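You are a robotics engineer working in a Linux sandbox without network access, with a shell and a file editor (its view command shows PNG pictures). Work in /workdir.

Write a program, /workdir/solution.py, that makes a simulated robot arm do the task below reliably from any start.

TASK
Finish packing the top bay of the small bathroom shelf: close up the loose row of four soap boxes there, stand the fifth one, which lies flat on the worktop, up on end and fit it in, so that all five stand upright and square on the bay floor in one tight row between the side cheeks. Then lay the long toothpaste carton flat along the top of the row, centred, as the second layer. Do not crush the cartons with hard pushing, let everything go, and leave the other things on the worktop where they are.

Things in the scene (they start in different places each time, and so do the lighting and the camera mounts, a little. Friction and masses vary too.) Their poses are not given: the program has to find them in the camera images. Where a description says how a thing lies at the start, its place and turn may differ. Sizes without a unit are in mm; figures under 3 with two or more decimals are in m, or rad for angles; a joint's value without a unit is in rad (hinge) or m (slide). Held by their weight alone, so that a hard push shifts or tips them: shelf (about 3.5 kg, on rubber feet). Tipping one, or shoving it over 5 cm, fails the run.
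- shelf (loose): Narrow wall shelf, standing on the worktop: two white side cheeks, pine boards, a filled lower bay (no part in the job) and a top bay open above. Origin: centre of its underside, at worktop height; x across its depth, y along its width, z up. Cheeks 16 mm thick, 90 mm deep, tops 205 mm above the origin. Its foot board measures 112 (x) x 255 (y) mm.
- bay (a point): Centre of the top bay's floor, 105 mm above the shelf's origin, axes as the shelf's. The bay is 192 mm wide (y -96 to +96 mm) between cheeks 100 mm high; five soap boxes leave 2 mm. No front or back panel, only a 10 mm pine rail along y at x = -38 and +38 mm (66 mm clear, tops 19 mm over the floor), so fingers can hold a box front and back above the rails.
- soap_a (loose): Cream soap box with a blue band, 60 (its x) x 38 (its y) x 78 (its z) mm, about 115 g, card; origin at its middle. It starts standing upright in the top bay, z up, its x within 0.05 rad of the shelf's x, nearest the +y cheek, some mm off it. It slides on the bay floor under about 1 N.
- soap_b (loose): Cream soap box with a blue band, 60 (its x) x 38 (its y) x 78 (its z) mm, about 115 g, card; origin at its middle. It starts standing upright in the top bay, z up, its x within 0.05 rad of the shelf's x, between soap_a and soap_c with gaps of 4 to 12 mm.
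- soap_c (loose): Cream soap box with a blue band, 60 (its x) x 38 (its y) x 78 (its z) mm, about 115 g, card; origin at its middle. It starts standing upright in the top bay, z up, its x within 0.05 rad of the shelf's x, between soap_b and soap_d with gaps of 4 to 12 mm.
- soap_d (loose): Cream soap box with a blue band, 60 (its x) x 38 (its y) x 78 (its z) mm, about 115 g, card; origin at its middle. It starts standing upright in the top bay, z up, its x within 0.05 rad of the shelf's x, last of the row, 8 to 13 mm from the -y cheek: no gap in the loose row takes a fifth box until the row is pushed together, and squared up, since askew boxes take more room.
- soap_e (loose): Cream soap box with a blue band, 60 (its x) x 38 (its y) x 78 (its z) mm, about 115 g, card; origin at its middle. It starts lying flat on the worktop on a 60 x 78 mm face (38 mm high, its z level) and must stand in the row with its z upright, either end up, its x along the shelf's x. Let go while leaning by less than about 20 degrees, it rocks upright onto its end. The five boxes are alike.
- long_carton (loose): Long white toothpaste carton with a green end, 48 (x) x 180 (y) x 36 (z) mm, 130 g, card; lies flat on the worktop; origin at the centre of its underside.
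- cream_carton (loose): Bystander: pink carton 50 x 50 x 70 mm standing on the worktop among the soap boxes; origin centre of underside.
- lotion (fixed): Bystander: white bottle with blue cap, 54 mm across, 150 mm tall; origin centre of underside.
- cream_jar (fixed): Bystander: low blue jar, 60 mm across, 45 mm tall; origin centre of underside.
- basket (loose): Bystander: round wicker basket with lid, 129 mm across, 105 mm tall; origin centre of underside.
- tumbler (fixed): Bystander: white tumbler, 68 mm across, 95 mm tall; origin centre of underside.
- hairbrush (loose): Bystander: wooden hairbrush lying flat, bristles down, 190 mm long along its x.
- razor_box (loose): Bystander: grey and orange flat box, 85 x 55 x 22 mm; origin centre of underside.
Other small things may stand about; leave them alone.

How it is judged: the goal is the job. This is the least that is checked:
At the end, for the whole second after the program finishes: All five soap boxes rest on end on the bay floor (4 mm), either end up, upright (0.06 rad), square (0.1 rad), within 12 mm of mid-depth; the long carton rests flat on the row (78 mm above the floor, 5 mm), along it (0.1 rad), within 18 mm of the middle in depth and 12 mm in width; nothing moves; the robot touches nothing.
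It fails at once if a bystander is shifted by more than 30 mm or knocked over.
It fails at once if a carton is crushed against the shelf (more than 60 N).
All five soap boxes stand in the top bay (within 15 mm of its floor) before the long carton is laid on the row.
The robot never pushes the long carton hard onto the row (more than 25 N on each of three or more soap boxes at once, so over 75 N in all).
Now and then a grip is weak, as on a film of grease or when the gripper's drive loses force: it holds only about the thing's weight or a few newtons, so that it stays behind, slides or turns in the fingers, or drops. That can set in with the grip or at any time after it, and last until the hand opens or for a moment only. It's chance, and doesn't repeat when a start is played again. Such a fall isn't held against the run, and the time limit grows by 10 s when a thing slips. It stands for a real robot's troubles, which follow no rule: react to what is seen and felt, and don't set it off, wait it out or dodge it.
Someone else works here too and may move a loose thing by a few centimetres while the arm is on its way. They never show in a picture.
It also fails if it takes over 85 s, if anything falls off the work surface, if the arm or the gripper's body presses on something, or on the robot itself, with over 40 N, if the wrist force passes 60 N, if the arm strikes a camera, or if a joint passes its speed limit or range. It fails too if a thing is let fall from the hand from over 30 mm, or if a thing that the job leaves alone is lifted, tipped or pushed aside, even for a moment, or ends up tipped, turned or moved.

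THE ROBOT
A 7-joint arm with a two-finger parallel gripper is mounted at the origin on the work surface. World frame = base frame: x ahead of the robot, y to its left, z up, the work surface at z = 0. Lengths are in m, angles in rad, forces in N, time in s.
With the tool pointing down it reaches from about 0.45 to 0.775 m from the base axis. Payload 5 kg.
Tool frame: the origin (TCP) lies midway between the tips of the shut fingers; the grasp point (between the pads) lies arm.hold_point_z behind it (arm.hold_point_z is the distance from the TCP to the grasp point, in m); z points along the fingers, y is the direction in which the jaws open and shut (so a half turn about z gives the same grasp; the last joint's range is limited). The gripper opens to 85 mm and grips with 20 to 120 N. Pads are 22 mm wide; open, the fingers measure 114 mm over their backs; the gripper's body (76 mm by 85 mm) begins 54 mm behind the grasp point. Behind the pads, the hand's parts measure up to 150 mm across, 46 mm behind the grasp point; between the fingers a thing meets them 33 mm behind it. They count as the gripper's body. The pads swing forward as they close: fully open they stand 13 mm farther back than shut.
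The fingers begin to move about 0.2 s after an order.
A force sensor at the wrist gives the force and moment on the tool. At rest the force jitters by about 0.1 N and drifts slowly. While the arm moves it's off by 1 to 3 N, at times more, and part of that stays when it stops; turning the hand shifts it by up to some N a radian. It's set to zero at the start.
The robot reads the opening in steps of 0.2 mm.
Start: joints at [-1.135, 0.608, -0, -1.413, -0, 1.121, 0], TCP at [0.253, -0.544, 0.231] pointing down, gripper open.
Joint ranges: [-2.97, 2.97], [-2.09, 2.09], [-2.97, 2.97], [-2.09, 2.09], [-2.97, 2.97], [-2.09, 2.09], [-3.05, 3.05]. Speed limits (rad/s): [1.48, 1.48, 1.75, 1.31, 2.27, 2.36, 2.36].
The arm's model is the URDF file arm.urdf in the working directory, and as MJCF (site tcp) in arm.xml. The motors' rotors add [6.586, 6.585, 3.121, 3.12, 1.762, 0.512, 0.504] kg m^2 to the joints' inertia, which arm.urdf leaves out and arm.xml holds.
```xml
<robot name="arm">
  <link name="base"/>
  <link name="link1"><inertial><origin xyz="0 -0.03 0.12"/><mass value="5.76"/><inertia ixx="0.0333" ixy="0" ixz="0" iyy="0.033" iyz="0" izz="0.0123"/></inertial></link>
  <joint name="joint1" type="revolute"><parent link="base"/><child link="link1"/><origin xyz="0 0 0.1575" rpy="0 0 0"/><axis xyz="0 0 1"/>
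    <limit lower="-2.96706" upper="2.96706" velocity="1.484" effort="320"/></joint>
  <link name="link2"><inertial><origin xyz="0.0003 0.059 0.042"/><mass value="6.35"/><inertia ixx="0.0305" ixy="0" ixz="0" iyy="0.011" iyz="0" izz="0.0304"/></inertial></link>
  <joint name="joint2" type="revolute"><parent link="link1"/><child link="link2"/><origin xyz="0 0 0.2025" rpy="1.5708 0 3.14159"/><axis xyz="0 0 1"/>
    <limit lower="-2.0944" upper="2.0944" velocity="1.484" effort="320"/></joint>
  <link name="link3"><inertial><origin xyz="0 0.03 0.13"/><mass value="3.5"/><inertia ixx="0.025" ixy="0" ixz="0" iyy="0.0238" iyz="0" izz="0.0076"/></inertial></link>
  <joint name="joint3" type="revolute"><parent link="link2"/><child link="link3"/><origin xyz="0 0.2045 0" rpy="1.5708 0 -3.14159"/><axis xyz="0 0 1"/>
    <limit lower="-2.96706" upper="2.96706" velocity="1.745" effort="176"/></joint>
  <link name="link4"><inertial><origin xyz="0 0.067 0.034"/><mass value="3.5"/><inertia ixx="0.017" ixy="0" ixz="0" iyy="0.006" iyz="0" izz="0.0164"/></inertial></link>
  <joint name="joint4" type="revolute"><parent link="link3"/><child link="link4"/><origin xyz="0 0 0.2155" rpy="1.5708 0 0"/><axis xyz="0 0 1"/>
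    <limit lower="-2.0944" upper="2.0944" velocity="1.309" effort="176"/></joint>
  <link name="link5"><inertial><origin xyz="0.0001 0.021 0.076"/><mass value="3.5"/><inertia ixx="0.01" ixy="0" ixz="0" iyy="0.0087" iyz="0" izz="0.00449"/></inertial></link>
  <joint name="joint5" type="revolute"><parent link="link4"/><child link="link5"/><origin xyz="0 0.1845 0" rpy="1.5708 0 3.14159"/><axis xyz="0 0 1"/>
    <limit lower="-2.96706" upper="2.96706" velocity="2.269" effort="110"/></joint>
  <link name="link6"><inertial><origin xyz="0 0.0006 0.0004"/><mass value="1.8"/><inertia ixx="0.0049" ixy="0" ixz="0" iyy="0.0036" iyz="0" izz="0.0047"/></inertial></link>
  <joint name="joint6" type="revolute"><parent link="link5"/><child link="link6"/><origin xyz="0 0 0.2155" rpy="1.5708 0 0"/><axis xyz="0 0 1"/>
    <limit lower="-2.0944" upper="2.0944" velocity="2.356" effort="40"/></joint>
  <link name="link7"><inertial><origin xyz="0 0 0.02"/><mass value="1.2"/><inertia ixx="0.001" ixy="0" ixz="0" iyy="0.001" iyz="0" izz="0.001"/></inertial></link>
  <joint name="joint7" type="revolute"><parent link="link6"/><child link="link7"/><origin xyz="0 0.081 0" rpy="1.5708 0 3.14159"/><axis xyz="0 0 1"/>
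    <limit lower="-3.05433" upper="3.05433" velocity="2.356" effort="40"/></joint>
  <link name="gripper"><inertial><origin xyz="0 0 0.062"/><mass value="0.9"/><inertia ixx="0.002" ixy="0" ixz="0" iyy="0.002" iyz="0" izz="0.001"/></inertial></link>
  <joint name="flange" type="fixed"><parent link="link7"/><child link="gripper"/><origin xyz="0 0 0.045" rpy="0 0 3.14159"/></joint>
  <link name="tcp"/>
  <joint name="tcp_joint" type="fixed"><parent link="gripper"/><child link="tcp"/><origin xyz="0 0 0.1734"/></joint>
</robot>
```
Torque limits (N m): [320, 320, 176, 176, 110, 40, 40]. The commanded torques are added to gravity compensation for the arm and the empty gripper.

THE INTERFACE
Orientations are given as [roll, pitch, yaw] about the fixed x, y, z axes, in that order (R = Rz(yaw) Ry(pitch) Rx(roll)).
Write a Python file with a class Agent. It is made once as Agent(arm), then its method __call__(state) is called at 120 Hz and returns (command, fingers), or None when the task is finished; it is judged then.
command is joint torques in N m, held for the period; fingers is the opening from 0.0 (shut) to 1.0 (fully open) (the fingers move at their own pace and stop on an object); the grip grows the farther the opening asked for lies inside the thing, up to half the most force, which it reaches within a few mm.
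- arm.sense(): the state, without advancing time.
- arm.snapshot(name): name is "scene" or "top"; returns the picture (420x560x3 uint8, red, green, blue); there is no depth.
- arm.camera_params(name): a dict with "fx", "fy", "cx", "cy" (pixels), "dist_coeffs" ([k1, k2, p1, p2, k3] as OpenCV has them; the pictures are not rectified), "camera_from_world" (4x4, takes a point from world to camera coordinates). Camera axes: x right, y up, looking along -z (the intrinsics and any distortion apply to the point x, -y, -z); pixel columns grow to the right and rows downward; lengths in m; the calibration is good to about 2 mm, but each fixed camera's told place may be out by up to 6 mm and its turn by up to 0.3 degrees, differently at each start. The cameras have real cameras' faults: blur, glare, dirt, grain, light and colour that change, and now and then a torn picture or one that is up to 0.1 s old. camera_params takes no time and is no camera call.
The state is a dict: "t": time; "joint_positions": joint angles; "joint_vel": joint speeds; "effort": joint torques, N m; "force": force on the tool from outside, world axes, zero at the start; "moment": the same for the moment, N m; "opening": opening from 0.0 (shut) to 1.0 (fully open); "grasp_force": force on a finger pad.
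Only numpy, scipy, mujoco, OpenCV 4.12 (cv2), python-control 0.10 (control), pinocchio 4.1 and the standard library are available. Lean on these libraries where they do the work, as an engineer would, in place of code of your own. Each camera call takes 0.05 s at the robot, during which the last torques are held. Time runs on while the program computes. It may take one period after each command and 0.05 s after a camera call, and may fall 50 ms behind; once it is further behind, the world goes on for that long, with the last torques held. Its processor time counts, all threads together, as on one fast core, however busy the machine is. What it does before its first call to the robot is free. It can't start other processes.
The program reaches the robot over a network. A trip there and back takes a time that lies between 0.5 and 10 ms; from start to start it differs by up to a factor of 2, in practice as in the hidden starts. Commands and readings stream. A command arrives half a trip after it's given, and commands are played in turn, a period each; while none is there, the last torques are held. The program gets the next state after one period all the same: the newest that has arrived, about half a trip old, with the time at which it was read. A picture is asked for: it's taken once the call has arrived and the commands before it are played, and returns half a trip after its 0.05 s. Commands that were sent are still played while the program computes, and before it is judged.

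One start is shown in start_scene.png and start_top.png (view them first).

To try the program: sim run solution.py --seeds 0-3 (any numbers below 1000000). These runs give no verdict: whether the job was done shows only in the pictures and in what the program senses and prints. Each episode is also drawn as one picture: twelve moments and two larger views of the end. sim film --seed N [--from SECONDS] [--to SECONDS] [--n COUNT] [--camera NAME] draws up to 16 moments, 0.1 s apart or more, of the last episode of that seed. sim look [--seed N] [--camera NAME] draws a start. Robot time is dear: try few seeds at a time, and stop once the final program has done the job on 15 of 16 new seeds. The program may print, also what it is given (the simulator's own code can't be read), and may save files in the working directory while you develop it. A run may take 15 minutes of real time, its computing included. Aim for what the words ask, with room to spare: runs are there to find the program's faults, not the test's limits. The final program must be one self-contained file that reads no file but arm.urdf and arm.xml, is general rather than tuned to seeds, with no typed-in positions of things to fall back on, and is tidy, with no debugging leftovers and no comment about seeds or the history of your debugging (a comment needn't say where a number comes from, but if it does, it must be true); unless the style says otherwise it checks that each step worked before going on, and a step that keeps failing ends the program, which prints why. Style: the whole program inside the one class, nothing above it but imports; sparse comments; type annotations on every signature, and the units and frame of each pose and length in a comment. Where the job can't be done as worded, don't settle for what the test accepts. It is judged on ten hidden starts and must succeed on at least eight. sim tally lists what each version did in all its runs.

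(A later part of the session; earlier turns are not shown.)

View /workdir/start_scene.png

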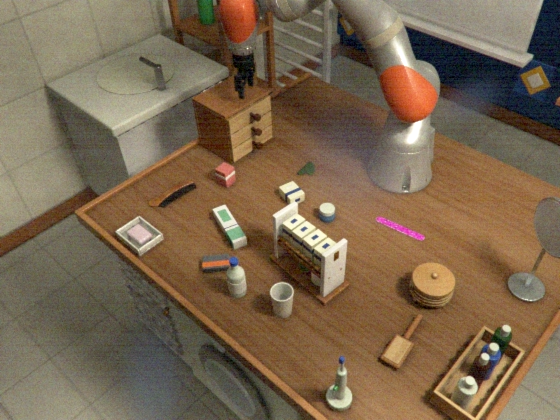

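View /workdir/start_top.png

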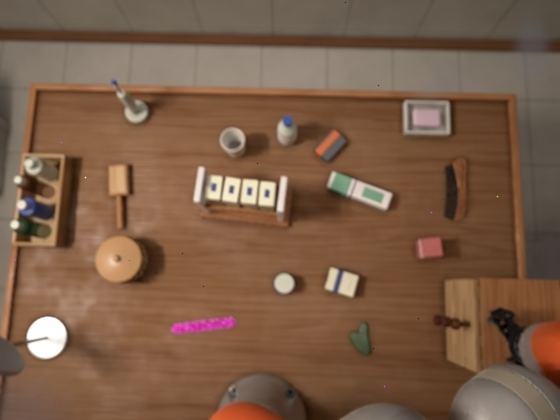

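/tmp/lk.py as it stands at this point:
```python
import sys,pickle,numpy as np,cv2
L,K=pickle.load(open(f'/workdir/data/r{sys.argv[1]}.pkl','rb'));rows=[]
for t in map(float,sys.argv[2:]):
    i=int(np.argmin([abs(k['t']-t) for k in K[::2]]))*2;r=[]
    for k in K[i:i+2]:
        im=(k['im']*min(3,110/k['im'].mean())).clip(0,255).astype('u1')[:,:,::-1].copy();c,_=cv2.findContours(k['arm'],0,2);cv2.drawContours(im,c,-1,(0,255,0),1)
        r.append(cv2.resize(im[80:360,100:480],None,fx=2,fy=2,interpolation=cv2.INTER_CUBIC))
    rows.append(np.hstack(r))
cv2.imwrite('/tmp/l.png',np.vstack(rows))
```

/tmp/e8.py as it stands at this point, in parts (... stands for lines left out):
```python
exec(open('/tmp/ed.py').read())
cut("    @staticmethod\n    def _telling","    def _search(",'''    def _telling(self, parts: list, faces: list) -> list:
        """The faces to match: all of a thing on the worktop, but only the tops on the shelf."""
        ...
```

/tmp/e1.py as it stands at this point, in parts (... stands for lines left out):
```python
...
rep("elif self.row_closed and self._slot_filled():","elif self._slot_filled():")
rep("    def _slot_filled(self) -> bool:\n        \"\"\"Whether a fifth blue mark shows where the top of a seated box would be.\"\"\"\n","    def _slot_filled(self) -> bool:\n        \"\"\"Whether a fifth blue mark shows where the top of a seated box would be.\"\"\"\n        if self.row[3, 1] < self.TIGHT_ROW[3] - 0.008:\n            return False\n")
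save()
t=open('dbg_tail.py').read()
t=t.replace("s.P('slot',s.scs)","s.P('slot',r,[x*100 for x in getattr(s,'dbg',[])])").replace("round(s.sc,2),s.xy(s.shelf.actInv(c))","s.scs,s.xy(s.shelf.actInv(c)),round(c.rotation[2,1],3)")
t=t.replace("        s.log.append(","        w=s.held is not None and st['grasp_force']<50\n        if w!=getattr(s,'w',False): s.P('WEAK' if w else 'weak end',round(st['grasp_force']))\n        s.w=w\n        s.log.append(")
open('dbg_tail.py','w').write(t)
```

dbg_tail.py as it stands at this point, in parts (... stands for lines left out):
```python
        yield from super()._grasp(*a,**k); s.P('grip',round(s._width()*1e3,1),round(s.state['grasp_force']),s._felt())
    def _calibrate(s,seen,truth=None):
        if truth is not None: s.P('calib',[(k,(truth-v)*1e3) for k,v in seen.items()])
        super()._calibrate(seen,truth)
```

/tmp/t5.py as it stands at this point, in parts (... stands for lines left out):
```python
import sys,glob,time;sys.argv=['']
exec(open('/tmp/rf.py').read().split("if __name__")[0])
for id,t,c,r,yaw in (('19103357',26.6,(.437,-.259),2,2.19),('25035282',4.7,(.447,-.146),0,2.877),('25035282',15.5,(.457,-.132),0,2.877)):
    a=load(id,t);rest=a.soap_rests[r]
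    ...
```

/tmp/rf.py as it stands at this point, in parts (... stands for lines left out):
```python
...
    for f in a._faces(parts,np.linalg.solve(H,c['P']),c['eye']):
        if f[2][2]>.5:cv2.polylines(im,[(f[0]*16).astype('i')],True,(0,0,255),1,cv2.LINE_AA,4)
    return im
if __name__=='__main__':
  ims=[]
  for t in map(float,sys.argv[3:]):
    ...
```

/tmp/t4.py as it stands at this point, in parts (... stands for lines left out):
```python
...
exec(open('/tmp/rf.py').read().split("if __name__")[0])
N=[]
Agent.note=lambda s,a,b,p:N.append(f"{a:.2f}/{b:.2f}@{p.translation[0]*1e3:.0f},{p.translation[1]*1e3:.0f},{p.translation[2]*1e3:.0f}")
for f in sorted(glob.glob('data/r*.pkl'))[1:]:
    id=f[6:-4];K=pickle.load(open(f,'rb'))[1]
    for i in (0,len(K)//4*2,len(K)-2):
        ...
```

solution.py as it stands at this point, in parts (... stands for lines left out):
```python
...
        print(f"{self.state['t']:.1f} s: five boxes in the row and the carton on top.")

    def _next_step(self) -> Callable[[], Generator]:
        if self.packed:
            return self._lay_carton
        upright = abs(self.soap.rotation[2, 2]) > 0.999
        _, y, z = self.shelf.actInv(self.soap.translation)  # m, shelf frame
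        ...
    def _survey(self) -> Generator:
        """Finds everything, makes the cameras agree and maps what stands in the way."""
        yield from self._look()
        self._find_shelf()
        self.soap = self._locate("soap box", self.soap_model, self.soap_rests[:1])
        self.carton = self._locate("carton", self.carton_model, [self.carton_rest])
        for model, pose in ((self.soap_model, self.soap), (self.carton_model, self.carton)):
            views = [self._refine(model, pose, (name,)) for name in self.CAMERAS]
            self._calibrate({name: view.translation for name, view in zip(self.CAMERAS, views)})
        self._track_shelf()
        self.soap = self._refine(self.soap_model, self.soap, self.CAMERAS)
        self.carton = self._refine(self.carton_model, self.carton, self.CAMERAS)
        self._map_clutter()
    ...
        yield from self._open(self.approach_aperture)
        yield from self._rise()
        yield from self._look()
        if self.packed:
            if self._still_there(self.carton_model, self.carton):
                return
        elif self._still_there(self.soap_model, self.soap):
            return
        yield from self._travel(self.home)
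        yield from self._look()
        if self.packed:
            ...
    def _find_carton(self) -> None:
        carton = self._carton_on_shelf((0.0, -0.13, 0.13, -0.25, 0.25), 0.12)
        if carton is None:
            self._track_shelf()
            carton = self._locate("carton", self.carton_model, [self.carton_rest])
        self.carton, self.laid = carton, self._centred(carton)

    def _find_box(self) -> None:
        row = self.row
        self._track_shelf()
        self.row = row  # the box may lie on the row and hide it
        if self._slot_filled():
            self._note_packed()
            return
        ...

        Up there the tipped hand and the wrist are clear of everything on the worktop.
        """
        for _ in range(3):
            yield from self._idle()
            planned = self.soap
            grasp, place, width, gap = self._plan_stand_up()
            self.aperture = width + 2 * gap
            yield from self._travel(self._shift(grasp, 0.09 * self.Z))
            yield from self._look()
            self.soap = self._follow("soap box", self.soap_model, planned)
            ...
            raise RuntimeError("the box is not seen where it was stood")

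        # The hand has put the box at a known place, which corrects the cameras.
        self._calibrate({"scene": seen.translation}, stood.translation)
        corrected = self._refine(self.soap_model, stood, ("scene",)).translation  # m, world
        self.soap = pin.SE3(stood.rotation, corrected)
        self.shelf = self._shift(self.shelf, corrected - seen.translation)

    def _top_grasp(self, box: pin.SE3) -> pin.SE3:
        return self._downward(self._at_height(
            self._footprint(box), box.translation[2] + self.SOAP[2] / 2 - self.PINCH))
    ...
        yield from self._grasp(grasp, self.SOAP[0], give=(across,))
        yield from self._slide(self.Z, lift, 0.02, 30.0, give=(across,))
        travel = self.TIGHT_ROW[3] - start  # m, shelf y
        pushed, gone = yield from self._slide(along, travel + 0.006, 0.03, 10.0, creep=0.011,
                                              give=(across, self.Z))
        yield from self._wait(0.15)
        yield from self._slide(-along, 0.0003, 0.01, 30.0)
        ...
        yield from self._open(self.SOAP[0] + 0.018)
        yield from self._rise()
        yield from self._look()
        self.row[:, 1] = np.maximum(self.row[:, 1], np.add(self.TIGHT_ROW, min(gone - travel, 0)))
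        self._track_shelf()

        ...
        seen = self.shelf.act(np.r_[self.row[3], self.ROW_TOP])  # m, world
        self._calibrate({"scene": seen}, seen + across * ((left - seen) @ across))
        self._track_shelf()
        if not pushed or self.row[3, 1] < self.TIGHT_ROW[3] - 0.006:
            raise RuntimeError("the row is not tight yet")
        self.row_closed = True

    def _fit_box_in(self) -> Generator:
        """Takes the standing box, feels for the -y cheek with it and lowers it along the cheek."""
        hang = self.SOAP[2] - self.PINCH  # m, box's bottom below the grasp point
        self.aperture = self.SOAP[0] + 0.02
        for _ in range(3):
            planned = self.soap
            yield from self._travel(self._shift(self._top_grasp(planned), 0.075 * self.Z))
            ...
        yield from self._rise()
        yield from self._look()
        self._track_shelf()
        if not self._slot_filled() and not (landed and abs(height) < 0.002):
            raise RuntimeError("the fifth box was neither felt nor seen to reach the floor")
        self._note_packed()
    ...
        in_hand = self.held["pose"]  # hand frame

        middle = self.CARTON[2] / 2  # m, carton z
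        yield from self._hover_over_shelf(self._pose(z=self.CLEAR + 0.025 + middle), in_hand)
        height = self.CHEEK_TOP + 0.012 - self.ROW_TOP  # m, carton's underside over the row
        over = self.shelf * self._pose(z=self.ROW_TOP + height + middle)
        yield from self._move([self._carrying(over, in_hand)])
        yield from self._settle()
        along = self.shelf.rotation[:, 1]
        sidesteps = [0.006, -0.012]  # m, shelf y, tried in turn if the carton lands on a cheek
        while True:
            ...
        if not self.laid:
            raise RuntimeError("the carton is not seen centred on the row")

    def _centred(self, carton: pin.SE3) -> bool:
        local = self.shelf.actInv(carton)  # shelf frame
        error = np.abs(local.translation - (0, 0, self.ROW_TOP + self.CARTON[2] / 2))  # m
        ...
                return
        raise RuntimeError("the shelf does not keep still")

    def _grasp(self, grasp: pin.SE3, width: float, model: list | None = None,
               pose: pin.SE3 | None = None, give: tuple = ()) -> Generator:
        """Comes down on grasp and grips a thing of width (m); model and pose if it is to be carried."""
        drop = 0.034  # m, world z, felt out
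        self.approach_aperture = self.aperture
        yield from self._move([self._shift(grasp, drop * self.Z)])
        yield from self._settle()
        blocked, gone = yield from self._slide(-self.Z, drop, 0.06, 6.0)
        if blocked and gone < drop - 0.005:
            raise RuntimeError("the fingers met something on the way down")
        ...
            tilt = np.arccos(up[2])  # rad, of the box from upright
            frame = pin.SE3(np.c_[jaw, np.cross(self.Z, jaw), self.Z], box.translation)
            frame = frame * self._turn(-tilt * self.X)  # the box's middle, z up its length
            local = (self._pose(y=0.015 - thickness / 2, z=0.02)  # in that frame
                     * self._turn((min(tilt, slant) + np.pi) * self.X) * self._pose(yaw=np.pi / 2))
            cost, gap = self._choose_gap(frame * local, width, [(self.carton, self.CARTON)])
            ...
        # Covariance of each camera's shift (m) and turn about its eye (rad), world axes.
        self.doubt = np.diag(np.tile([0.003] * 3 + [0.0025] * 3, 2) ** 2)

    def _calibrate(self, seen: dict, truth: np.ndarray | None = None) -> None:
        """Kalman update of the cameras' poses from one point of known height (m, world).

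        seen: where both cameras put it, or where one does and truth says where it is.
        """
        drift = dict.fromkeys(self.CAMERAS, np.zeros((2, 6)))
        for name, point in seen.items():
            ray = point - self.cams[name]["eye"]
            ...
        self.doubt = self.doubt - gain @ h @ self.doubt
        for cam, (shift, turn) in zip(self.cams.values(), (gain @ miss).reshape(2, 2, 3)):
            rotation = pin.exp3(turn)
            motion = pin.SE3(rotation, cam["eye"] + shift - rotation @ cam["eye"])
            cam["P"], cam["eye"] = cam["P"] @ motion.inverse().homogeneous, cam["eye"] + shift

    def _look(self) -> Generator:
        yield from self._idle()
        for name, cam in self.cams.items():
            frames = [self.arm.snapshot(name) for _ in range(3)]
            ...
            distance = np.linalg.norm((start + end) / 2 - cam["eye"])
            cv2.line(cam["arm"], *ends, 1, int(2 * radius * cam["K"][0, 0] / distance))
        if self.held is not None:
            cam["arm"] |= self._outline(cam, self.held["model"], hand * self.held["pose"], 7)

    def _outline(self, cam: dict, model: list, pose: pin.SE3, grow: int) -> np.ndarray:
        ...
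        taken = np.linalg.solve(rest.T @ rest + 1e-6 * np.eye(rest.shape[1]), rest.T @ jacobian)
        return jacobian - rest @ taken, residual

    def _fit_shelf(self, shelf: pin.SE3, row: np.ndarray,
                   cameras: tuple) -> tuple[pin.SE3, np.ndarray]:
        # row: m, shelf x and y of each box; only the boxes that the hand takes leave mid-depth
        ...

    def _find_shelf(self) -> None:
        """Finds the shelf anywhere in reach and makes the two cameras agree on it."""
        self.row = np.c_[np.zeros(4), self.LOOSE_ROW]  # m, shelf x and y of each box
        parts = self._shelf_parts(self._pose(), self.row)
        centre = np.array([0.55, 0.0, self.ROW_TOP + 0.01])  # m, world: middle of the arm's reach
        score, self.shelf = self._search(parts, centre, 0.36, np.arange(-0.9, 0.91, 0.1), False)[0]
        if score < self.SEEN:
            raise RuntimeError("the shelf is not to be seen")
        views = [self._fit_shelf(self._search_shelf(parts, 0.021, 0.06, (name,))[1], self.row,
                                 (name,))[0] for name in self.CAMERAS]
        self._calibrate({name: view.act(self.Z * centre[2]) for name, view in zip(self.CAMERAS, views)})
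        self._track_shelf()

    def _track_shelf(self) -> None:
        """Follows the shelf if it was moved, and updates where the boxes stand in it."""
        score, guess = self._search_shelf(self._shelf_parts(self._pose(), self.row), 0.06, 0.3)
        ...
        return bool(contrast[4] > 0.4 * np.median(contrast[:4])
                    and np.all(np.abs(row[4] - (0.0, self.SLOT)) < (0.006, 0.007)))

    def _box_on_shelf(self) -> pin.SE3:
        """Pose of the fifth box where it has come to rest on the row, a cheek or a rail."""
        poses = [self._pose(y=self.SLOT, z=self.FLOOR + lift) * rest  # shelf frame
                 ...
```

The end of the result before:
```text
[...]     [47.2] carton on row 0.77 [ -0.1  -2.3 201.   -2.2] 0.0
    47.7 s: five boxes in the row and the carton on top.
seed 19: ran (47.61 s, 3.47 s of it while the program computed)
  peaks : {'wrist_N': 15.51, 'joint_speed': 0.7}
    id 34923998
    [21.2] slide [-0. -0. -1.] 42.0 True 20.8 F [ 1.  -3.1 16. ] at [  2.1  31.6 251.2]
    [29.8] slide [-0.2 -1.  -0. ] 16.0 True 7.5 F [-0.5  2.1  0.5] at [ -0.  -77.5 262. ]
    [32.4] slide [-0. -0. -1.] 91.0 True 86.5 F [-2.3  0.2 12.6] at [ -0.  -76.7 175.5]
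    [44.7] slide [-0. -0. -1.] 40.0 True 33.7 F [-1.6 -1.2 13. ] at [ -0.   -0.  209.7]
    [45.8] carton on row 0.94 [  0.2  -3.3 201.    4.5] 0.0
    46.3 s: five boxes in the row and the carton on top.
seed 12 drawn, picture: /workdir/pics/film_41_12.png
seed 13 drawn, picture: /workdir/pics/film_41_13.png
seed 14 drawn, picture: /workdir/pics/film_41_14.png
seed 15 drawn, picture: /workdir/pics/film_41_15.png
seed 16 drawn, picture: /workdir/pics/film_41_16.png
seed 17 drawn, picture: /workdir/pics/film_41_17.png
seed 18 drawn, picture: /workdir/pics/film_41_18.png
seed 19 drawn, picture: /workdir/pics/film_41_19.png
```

```bash
cd /workdir; awk '/^seed 14/,/^seed 15/' /tmp/out.txt | grep -v drawn| cut -c1-150 | head -50; awk '/^seed 17/,/^seed 18/' /tmp/out.txt | grep -v drawn| cut -c1-150 | head -32; sed -i "s/min(3,110/min(3.,110/" /tmp/lk.py; python /tmp/lk.py 34033301 0 10.1 12.5
```

View /tmp/l.png

View /workdir/pics/film_41_14.png

```text
seed 14: stopped at 53.12 s: the force at the wrist passed 60 N (53.12 s, 3.83 s of it while the program computed)
  peaks (forces smoothed over 0.04 s; joint_speed as a share of its limit): {'wrist_N': 66.68, 'joint_speed': 0.7}
  printed:
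    id 27137074
    [0.2] shelf 0.78 [494.5  28.9   0.  183.5] [ 71.8  25.8 -19.2 -65.4] [-1.]
    [0.2] loc soap box 0.59 0.9 [ 480.6 -201.5   19.  2704.2] 
    [0.2] loc carton 0.6 0.92 [ 492.4 -425.5   18.   302.8] 
    [0.2] shelf 0.78 [493.8  28.2   0.  182.1] [ 71.9  25.9 -19.  -65.3] [-0.9]
    [4.8] shelf 0.69 [493.2  27.9   0.  182.1] [ 71.7  24.9 -20.5 -66.3] [-0.5]
    [7.1] grip 58.7 65 [-0.3  0.  -0.2]
    [8.6] slide [-0.2  1.   0. ] 34.3 True 28.9 F [ 2.  -9.6 -0.8] at [ -0.1 -36.4 171.3]
    [8.9] slide [-0. -0. -1.] 1.0 True 0.8 F [-0.9 -2.5 13.5] at [ -0.1 -36.7 170.5]
    [10.0] shelf 0.71 [494.5  27.7   0.  201.6] [ 78.9  39.9   0.6 -38.2] [-0.2]
    [10.0] calib [('scene', array([-1.2, -0.2,  0. ]))]
    [10.0] shelf 0.71 [492.7  27.1   0.  194. ] [ 78.6  39.9   0.6 -37.8] [0.6]
    [12.9] loc soap box 0.46 0.88 [ 478.7 -202.7   19.  2702.8] [-1.2 -0.3  0.   1.3]
    [15.0] grip 58.7 64 [-0.3 -0.2 -1.2]
    [20.3] slide [-0. -0. -1.] 42.0 True 35.0 F [-0.3  1.   5. ] at [ -0.  39. 237.]
    [22.6] calib [('scene', array([ 0.5, -4.5,  0. ]))]
    [25.3] grip 58.5 65 [-0.1  0.2  1.9]
    [26.4] shelf 0.62 [499.4  26.7   0.  594.7] [ 84.6  40.7   2.4 -35.5] [-15.9]
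    [27.8] shelf 0.6 [498.5  20.    0.  849.1] [ 89.9  46.    9.4 -29.9] [-17.3]
    [29.1] shelf 0.61 [500.5  23.6   0.  825.7] [ 88.2  49.3   7.7 -23.2] [-25.8]
    29.1 s, fit box in: the shelf does not keep still
    [32.4] slide [-0. -0. -1.] 47.0 True 34.8 F [-1.   0.1  9.4] at [ 19.3  37.8 253.6]
    [36.2] grip 58.5 65 [-0.4  0.1  2.7]
    [37.7] shelf 0.62 [499.3  21.2   0.  836.8] [ 86.8  47.8   5.9 -22.1] [-22.9]
    [40.0] slide [ 0.7 -0.7 -0. ] 16.0 True 7.2 F [-0.7  2.1  0. ] at [ -0.  -77.2 262. ]
    [41.9] slide [-0. -0. -1.] 91.0 True 67.6 F [-0.1  0.3 18.6] at [ -0.  -76.4 194.4]
    [42.4] slide [-0. -0. -1.] 26.4 True 3.2 F [ 0.7  0.4 30.3] at [  3.  -76.4 194.1]
    [42.9] slide [-0.7 -0.7 -0. ] 6.0 True 4.1 F [ 0.6  4.5 -0.7] at [ -1.1 -76.4 197.1]
    [43.1] slide [-0. -0. -1.] 26.1 True 2.8 F [-0.6  2.9 23.6] at [ -1.  -76.3 194.3]
    43.1 s, fit box in: the box did not reach the bay's floor
    [47.2] slide [-0. -0. -1.] 47.0 True 34.8 F [-1.4  0.4 13.3] at [ 19.3  37.8 253.5]
    [49.8] shelf 0.5 [530.9 -35.3   0.  802.1] [ 91.   46.3  10.  -28.4] [-17.5]
    [51.5] shelf 0.58 [534.2 -30.1   0.  875.1] [ 91.7  50.8  21.4 -32.2] [-29.]
    [52.3] shelf 0.55 [533.3 -29.2   0.  875.4] [ 94.1  53.1  20.7 -33.2] [-42.]
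seed 15: ran (52.43 s, 3.62 s of it while the program computed)
seed 17: ran (23.5 s, 3.97 s of it while the program computed)
  peaks (forces smoothed over 0.04 s; joint_speed as a share of its limit): {'wrist_N': 10.1, 'joint_speed': 0.7}
  printed:
    id 34033301
    [0.2] shelf 0.78 [509.9  37.9   0.  -66.9] [ 69.8  22.7 -19.3 -66.1] [0.3]
    [0.2] loc soap box 0.56 0.95 [ 599.9 -312.    19.  2370.7] 
    [0.2] loc carton 0.6 0.94 [ 365.  -274.2   18.  -590. ] 
    [0.2] shelf 0.78 [510.7  38.8   0.  -66.6] [ 69.9  22.9 -19.1 -66.2] [0.5]
    [4.9] shelf 0.68 [510.7  38.9   0.  -65.1] [ 69.5  22.6 -19.7 -66.7] [0.4]
    [7.2] grip 58.7 65 [-0.5  0.1  1.4]
    [8.7] slide [0.1 1.  0. ] 35.2 True 29.7 F [ -1.4 -10.2   0.5] at [ -0.1 -36.6 171.3]
    [9.0] slide [-0. -0. -1.] 1.0 True 0.8 F [-3.2 -2.7 15.2] at [ -0.1 -36.9 170.5]
    [10.1] shelf 0.65 [506.6  10.4   0.  -97.9] [ 66.2  28.   -9.9 -51.2] [19.7]
    [10.1] calib [('scene', array([-16. ,   1.1,   0. ]))]
    [10.1] shelf 0.64 [505.9 -14.1   0.  -70.3] [ 54.8  15.6  -9.  -57.4] [18.]
    10.1 s, close row: the row is not tight yet
    [12.0] shelf 0.56 [510.6  38.5   0.  -64.7] [ 54.4  12.4 -17.6 -60.2] [13.9]
    [13.2] shelf 0.59 [505.9  -1.2   0.  -79.7] [ 41.6   2.5 -16.9 -69.6] [18.7]
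    [14.1] shelf 0.55 [510.6  38.3   0.  -68. ] [ 39.3  -0.6 -15.3 -62.8] [21.5]
    14.1 s, close row: the shelf does not keep still
    [15.8] shelf 0.56 [484.8  44.5   0.  175. ] [ 45.4   9.4  -2.7 -52.9] [10.9]
    [17.0] shelf 0.67 [506.7   9.3   0.  -92.3] [ 29.6  -8.5  -9.4 -63.6] [22.9]
    [18.0] shelf 0.51 [508.   24.5   0.  -69. ] [ 14.4 -24.8 -24.1 -76.8] [23.1]
    18.0 s, close row: the shelf does not keep still
    [19.5] shelf 0.48 [496.9 -25.4   0.  -97.9] [ 14.5 -18.1 -18.9 -50.1] [18.4]
    [20.6] shelf 0.49 [ 477.8  -54.2    0.  -180.8] [ 20.8 -23.2 -23.4 -39.3] [28.3]
    [21.7] shelf 0.5 [ 464.2  -99.6    0.  -304.8] [ 14.6 -11.6   3.6 -40.3] [19.9]
    21.7 s, close row: the shelf does not keep still
    Giving up: the step 'close row' keeps failing.
seed 18: ran (49.02 s, 3.48 s of it while the program computed)
```

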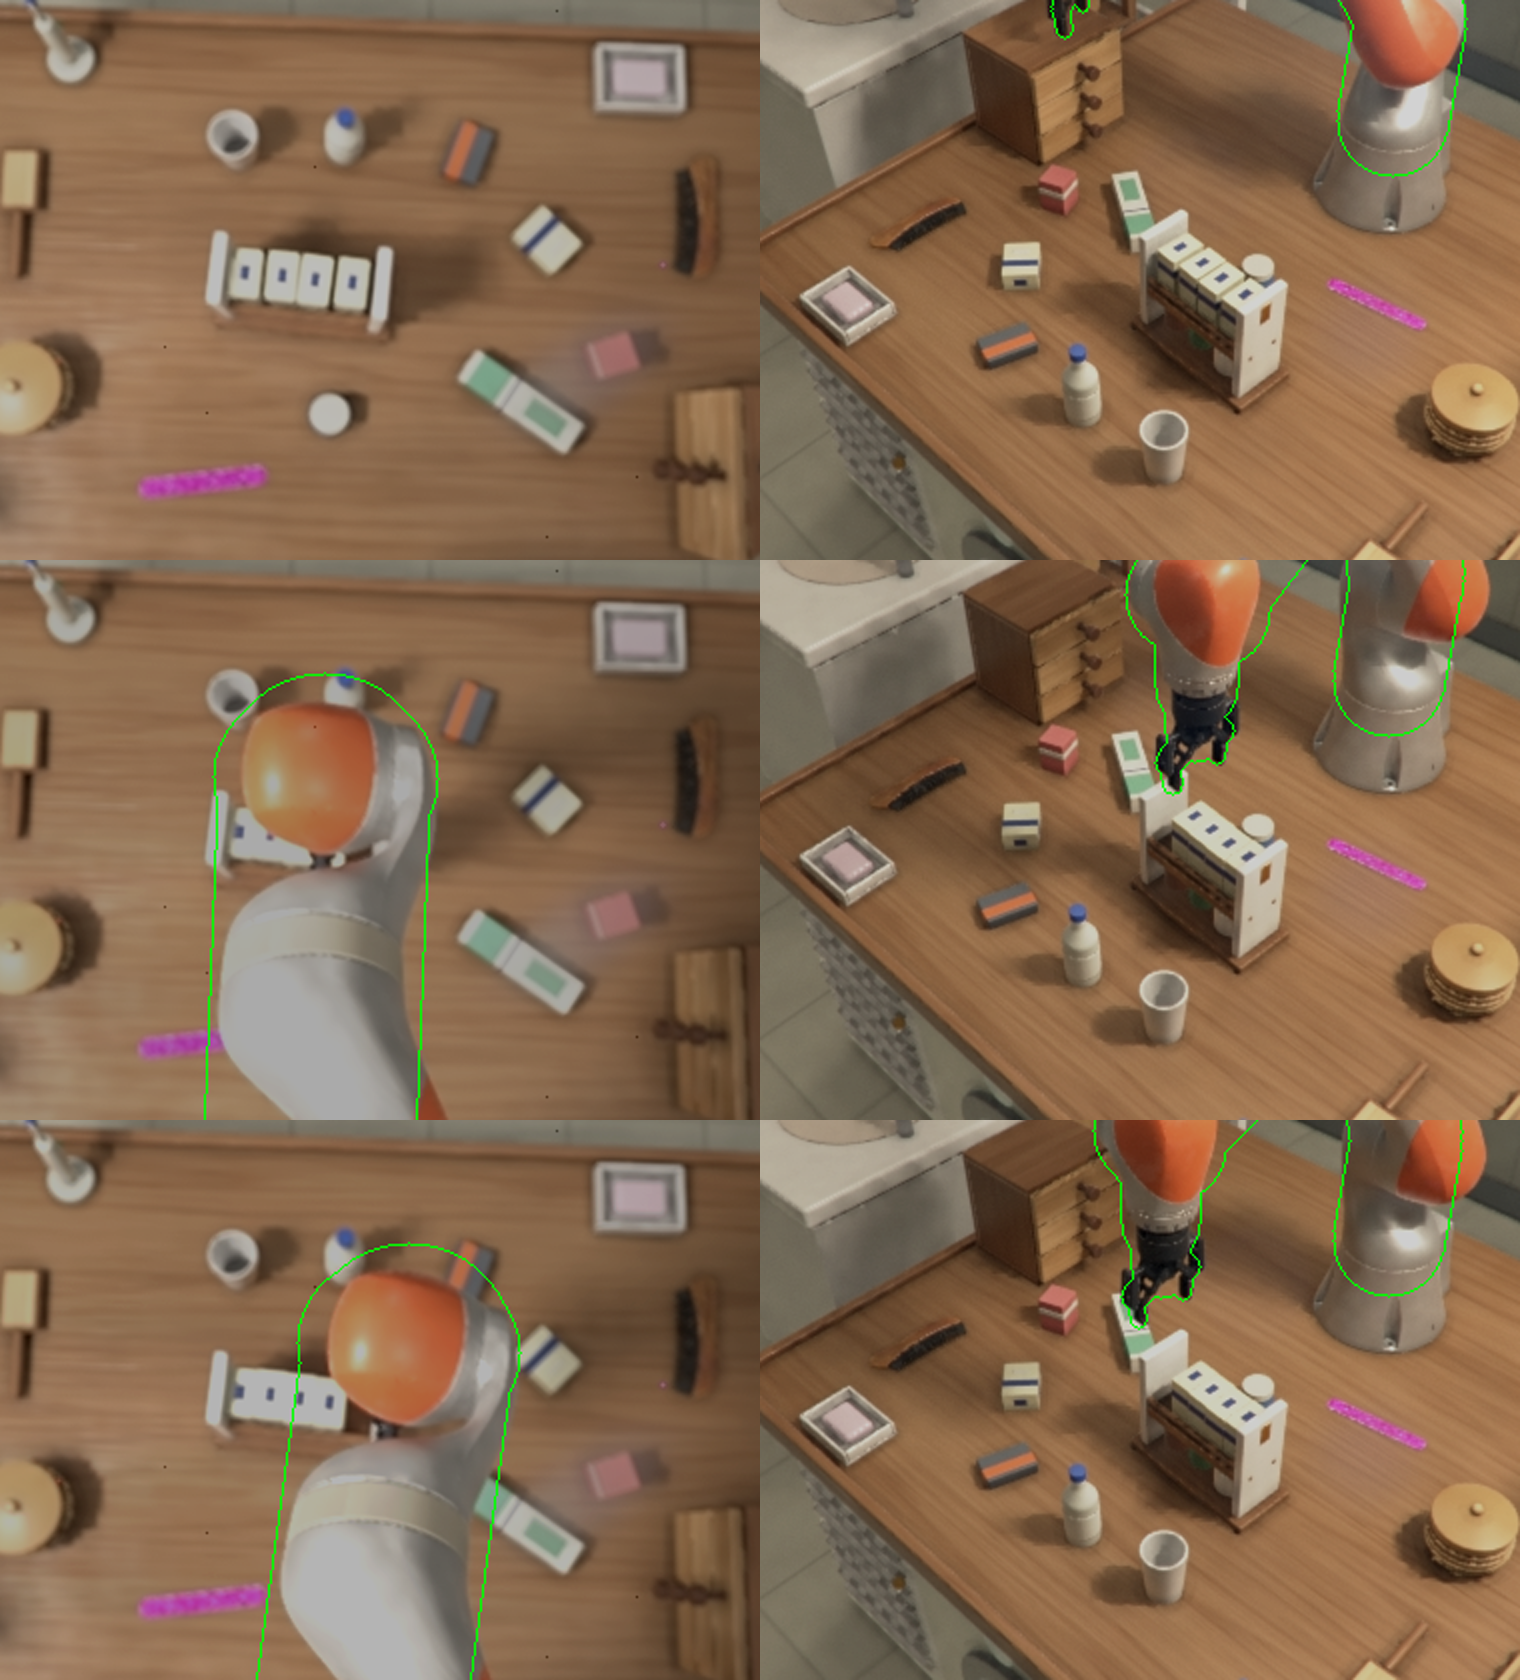

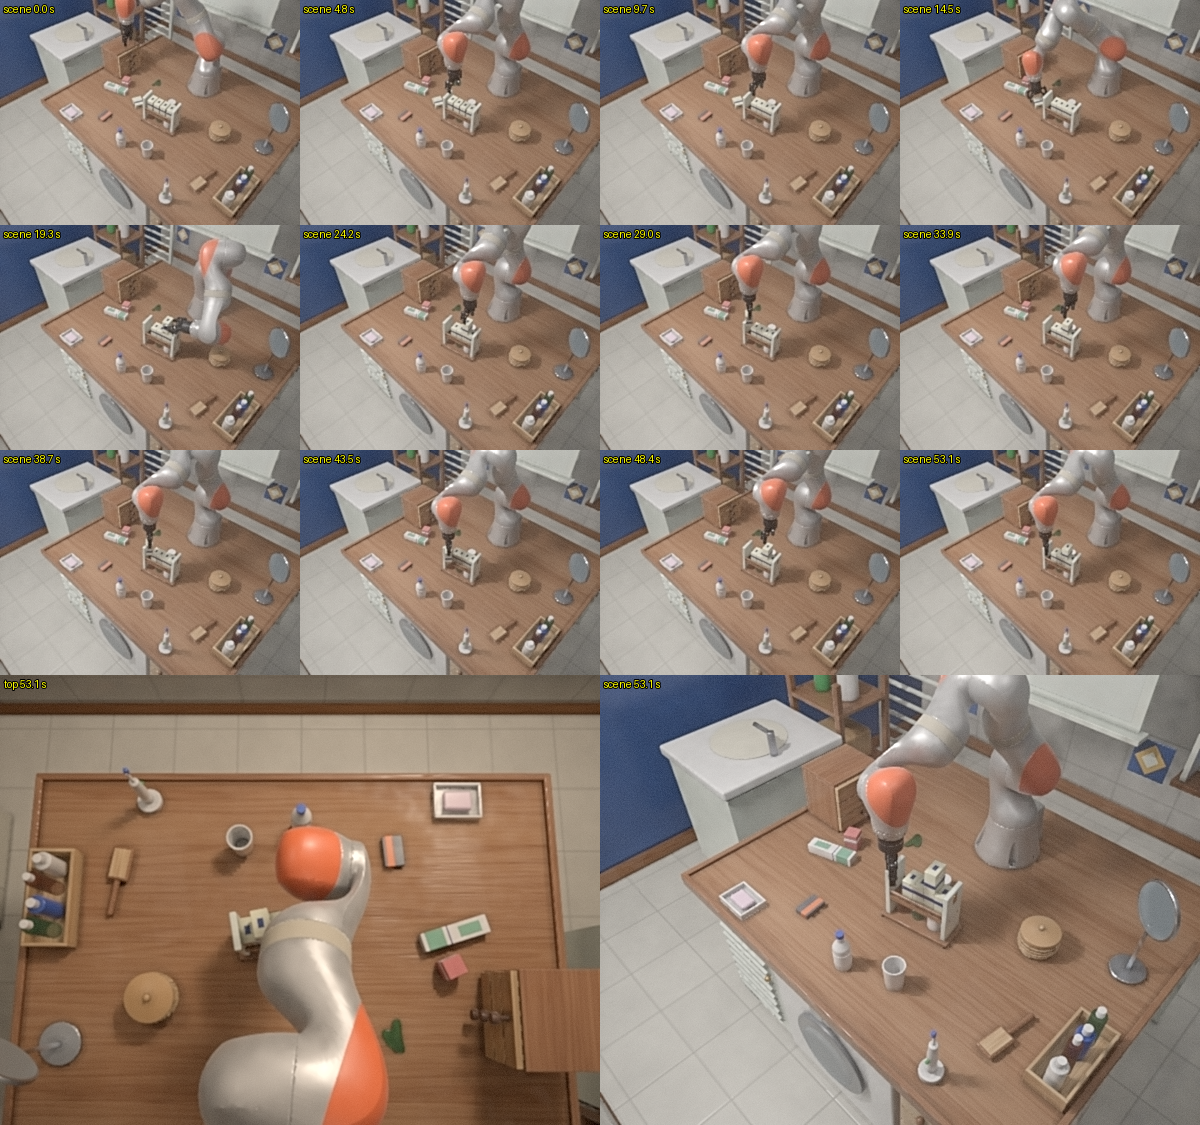

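```bash
cd /workdir; cat > /tmp/e14.py <<'E'
exec(open('/tmp/ed.py').read())
cut("    def _fit_shelf","    def _box_on_shelf",'''    def _fit_shelf(self, shelf: pin.SE3, row: np.ndarray, cameras: tuple,
                   loose: bool = True) -> tuple[pin.SE3, np.ndarray]:
        """Fits the row (m, shelf x and y of each box) and, if loose, the shelf itself."""
        def unpack(p: np.ndarray) -> tuple[pin.SE3, np.ndarray]:
            x, y, yaw = p[:3] * loose
            across = np.r_[0, 0, 0, p[len(row) + 3:]]  # only boxes that were held leave mid-depth
            return shelf * self._pose(x, y, 0.0, yaw), row + np.c_[across, p[3:len(row) + 3] - y]

        def build(p: np.ndarray) -> list:
            return self._shelf_parts(*unpack(p))

        steps = [0.0015, 0.0015, 0.015] + [0.0015] * (2 * len(row) - 3)
        return unpack(self._fit(build, steps, cameras, False))

    def _find_shelf(self) -> list:
        """Finds the shelf anywhere in reach; returns its pose as each camera has it."""
        parts = self._shelf_parts(self._pose(), self.row)
        top = self.Z * (self.ROW_TOP + 0.01)  # m, shelf frame
        score, guess = self._search(parts, top + 0.55 * self.X, 0.36, np.arange(-0.9, 0.91, 0.1),
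                                    False)[0]
        if score < self.SEEN:
            raise RuntimeError("the shelf is not to be seen")
        yaws = self._yaw(guess) + np.arange(-0.06, 0.061, 0.03)
        views = [self._search(parts, guess.act(top), 0.018, yaws, False, (name,))[0][1]
                 for name in self.CAMERAS]
        return [self._fit_shelf(view, self.row, (name,))[0]
                for view, name in zip(views, self.CAMERAS)]

    def _settle_shelf(self, views: list) -> None:
        """Fits the shelf and the row to both cameras, from between their views (poses)."""
        self.shelf, self.row = self._fit_shelf(pin.SE3.Interpolate(*views, 0.5), self.row,
                                               self.CAMERAS)
        if not self._shelf_in_place():
            raise RuntimeError("the boxes are not seen in the shelf")

    def _find_mark(self, low: float, high: float) -> float | None:
        """Shelf y (m), between low and high, of the blue mark on top of a seated box."""
        ys = np.arange(low, high, 0.001)
        # m, box x and y: nine points on the mark, then six on the cream around it
        pattern = np.array([*product((-0.004, 0.0, 0.004), (-0.003, 0.0, 0.003), (self.ROW_TOP,)),
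                            *product((-0.02, 0.02), (-0.008, 0.0, 0.008), (self.ROW_TOP,))])
        points = (pattern + ys[:, None, None] * self.Y) @ self.shelf.rotation.T
        cam = self.cams["scene"]
        light = self._sample(cam["paint"][..., 0], cam["P"], points + self.shelf.translation)
        contrast = np.median(light[:, 9:], axis=1) - light[:, :9].mean(1)
        self.dbg = getattr(self, "dbg", []) + [round(contrast.max() * 100)]
        return float(ys[contrast.argmax()]) if contrast.max() > 0.18 else None

    def _shelf_in_place(self) -> bool:
        return sum(self._find_mark(y - 0.003, y + 0.003) is not None for y in self.row[:, 1]) >= 2

    def _slot_filled(self) -> bool:
        if not self.row_closed or self._find_mark(self.SLOT - 0.004, self.SLOT + 0.003) is None:
            return False
        _, row = self._fit_shelf(self.shelf, np.vstack([self.row, (0.0, self.SLOT)]), ("scene",),
                                 False)
        return bool(np.all(np.abs(row[4] - (0.0, self.SLOT)) < (0.006, 0.007)))

''')
cut("        self._find_shelf()\n        self.soap = self._locate","        self.soap = self._refine",'''        self.row = np.c_[np.zeros(4), self.LOOSE_ROW]  # m, shelf x and y of each box
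        views = self._find_shelf()
        self._calibrate({name: view.act(self.Z * self.ROW_TOP)
                         for name, view in zip(self.CAMERAS, views)})
        self._settle_shelf(views)
        self.soap = self._locate("soap box", self.soap_model, self.soap_rests[:1])
        self.carton = self._locate("carton", self.carton_model, [self.carton_rest])
        for model, pose in ((self.soap_model, self.soap), (self.carton_model, self.carton)):
            self._calibrate({name: self._refine(model, pose, (name,)).translation
                             for name in self.CAMERAS})
        self.shelf, self.row = self._fit_shelf(self.shelf, self.row, self.CAMERAS)
''')
cut("        if self.packed:\n            if self._still_there","        yield from self._travel(self.home)",'''        work = (self.carton_model, self.carton) if self.packed else (self.soap_model, self.soap)
        if self._shelf_in_place() and self._still_there(*work):
            return
''')
rep('''            self._track_shelf()
            carton = self._locate(''','''            if not self._shelf_in_place():
                self._settle_shelf(self._find_shelf())
            carton = self._locate(''')
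rep('''        row = self.row
        self._track_shelf()
        self.row = row  # the box may lie on the row and hide it
''','''        if not self._shelf_in_place():
            self._settle_shelf(self._find_shelf())
''')
cut('        self._calibrate({"scene": seen.translation}, stood',"    def _top_grasp",'''        shift = self._calibrate({"scene": seen.translation}, stood.translation)  # m, world
        self.soap = pin.SE3(stood.rotation, seen.translation + shift)
        self.shelf = self._shift(self.shelf, shift)

''')
cut("        self.row[:, 1] = np.maximum(self.row","        if not pushed or",'''        end = self._find_mark(start - 0.003, self.TIGHT_ROW[3] + 0.003)  # m, shelf y
        if end is None:
            raise RuntimeError("the pushed box is not to be seen")
        self.row[:, 1] = np.maximum(self.row[:, 1], end + self.SOAP[1] * np.arange(3, -1, -1))
        self.row[3] = self._fit_shelf(self.shelf, self.row, ("scene",), False)[1][3]

        # The pads have centred the box on the hand, which shows the cameras' error across the bay.
        seen = self.shelf.act(np.r_[self.row[3], self.ROW_TOP])  # m, world
        self.shelf = self._shift(self.shelf, self._calibrate(
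            {"scene": seen}, seen + across * ((left - seen) @ across)))
''')
rep("pushed, gone = yield from self._slide(along, travel + 0.006, 0.03, 10.0, creep=0.011,\n                                              give","pushed, _ = yield from self._slide(along, travel + 0.006, 0.03, 10.0, creep=0.011,\n                                           give")
rep("        self.row_closed = True\n","        self.row[:, 1], self.row_closed = self.TIGHT_ROW, True\n")
rep("        self._track_shelf()\n        if not self._slot_filled() and","        if not self._slot_filled() and")
cut("        for _ in range(3):\n            planned, row = self.shelf","    def _grasp(",'''        goal = self.shelf * local
        yield from self._travel(self._downward(goal) if in_hand is None
                                else self._carrying(goal, in_hand))
        yield from self._look()
        self._check_hold()
        if not self._shelf_in_place():
            raise RuntimeError("the shelf is not where it was")

''')
rep('''        drop = 0.034  # m, world z, felt out
        self.approach_aperture = self.aperture
        yield from self._move([self._shift(grasp, drop * self.Z)])
''','''        drop = self._hand(self.q).translation[2] - grasp.translation[2]  # m, world z
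        self.approach_aperture = self.aperture
        yield from self._move([self._shift(grasp, drop * self.Z)])
''')
rep("self._slide(-self.Z, drop, 0.06, 6.0)","self._slide(-self.Z, drop, 0.07, 6.0)")
rep("self._shift(grasp, 0.09 * self.Z)","self._shift(grasp, 0.08 * self.Z)")
rep("self._pose(y=0.015 - thickness / 2, z=0.02)","self._pose(y=0.015 - thickness / 2, z=0.022)")
cut("        yield from self._hover_over_shelf(self._pose(z=self.CLEAR + 0.025","        along = self.shelf.rotation[:, 1]",'''        height = 0.09  # m, carton's underside over the row
        yield from self._hover_over_shelf(self._pose(z=self.ROW_TOP + height + middle), in_hand)
        yield from self._settle()
        blocked, gone = yield from self._slide(-self.Z, height - 0.032, 0.07, 5.0)
        if blocked:
            raise RuntimeError("the carton met something above the cheeks")
        height -= gone
''')
rep('hand * self.held["pose"], 7)','hand * self.held["pose"], 5)')
rep("truth: np.ndarray | None = None) -> None:","truth: np.ndarray | None = None) -> np.ndarray:")
rep("        seen: where both cameras put it, or where one does and truth says where it is.\n","        seen: where both cameras put it, or where one does and truth says where it is.\n        Returns the shift (m, world) that this gives the point in the scene camera.\n")
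rep("> 16:\n            return\n","> 16:\n            return np.zeros(3)\n")
rep("cam[\"eye\"] + shift\n\n","cam[\"eye\"] + shift\n        return np.r_[drift[\"scene\"] @ (gain @ miss)[6:], 0.0]\n\n")
save()
t=open('dbg_tail.py').read()
i=t.index("    def _track_shelf");j=t.index("    def _centred")
t=t[:i]+'''    def _shelf_in_place(s):
        s.dbg=[];r=super()._shelf_in_place(); s.P('inplace',r,s.dbg,s.xy(s.shelf),s.row[:,1]*1e3,s.row[3:,0]*1e3); return r
    def _slot_filled(s):
        s.dbg=[];r=super()._slot_filled(); s.P('slot',r,s.dbg); return r
'''+t[j:]
t=t.replace("        super()._calibrate(seen,truth)","        return super()._calibrate(seen,truth)")
open('dbg_tail.py','w').write(t)
E
python /tmp/e14.py; grep -n "_track_shelf\|_search_shelf" solution.py; cat > /tmp/t11.py <<'E'
import sys,glob,time;sys.argv=['']
exec(open('/tmp/rf.py').read().split("if __name__")[0])
for f in sorted(glob.glob('data/r*.pkl')):
    id=f[6:-4];K=pickle.load(open(f,'rb'))[1]
    if id[:2] not in('13','27','33','34'):continue
    a=load(id,0);a.row=np.c_[np.zeros(4),a.LOOSE_ROW];v=a._find_shelf();a._calibrate({n:x.act(a.Z*.183) for n,x in zip(a.CAMERAS,v)});a._settle_shelf(v);S=a.shelf;P={n:(c['P'],c['eye']) for n,c in a.cams.items()};o=[]
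    for i in range(4,len(K),2):
        b=load(id,K[i]['t']);b.shelf=S
        for n,c in b.cams.items():c['P'],c['eye']=P[n]
        b.row=np.c_[np.zeros(5),[*a.TIGHT_ROW,-.076]];b.dbg=[];b._shelf_in_place();o.append(','.join(map(str,b.dbg)))
        if i==4:
            e=b._find_mark(-.07,-.034);b.row=np.c_[np.zeros(4),e+.038*np.arange(3,-1,-1)];r=b._fit_shelf(S,b.row,('scene',),False)[1][3]*1e3
    b.shelf=S*a._pose(.02,.0);b=load(id,K[4]['t']);m=[]
    for d in ((.02,0),(-.02,0),(0,.02),(.015,-.015),(-.015,-.015)):
        b.shelf=S*a._pose(*d);b.row=np.c_[np.zeros(4),a.TIGHT_ROW]
        for n,c in b.cams.items():c['P'],c['eye']=P[n]
        m.append(int(b._shelf_in_place()))
    print(id,round((a._yaw(v[1])-a._yaw(v[0]))*1e3),round(e*1e3),r,m,' '.join(o[:9]))
E
OMP_NUM_THREADS=1 python /tmp/t11.py
```

```text
Traceback (most recent call last):
  File "/tmp/t11.py", line 6, in <module>
    a=load(id,0);a.row=np.c_[np.zeros(4),a.LOOSE_ROW];v=a._find_shelf();a._calibrate({n:x.act(a.Z*.183) for n,x in zip(a.CAMERAS,v)});a._settle_shelf(v);S=a.shelf;P={n:(c['P'],c['eye']) for n,c in a.cams.items()};o=[]
                                                                        ~~~~~~~~~~~~^^^^^^^^^^^^^^^^^^^^^^^^^^^^^^^^^^^^^^^^^^^^^^^^^
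  File "/workdir/solution.py", line 813, in _calibrate
    inverse = np.linalg.inv(h @ self.doubt @ h.T + 0.001 ** 2 * np.eye(2))
                                ^^^^^^^^^^
AttributeError: 'Agent' object has no attribute 'doubt'
```

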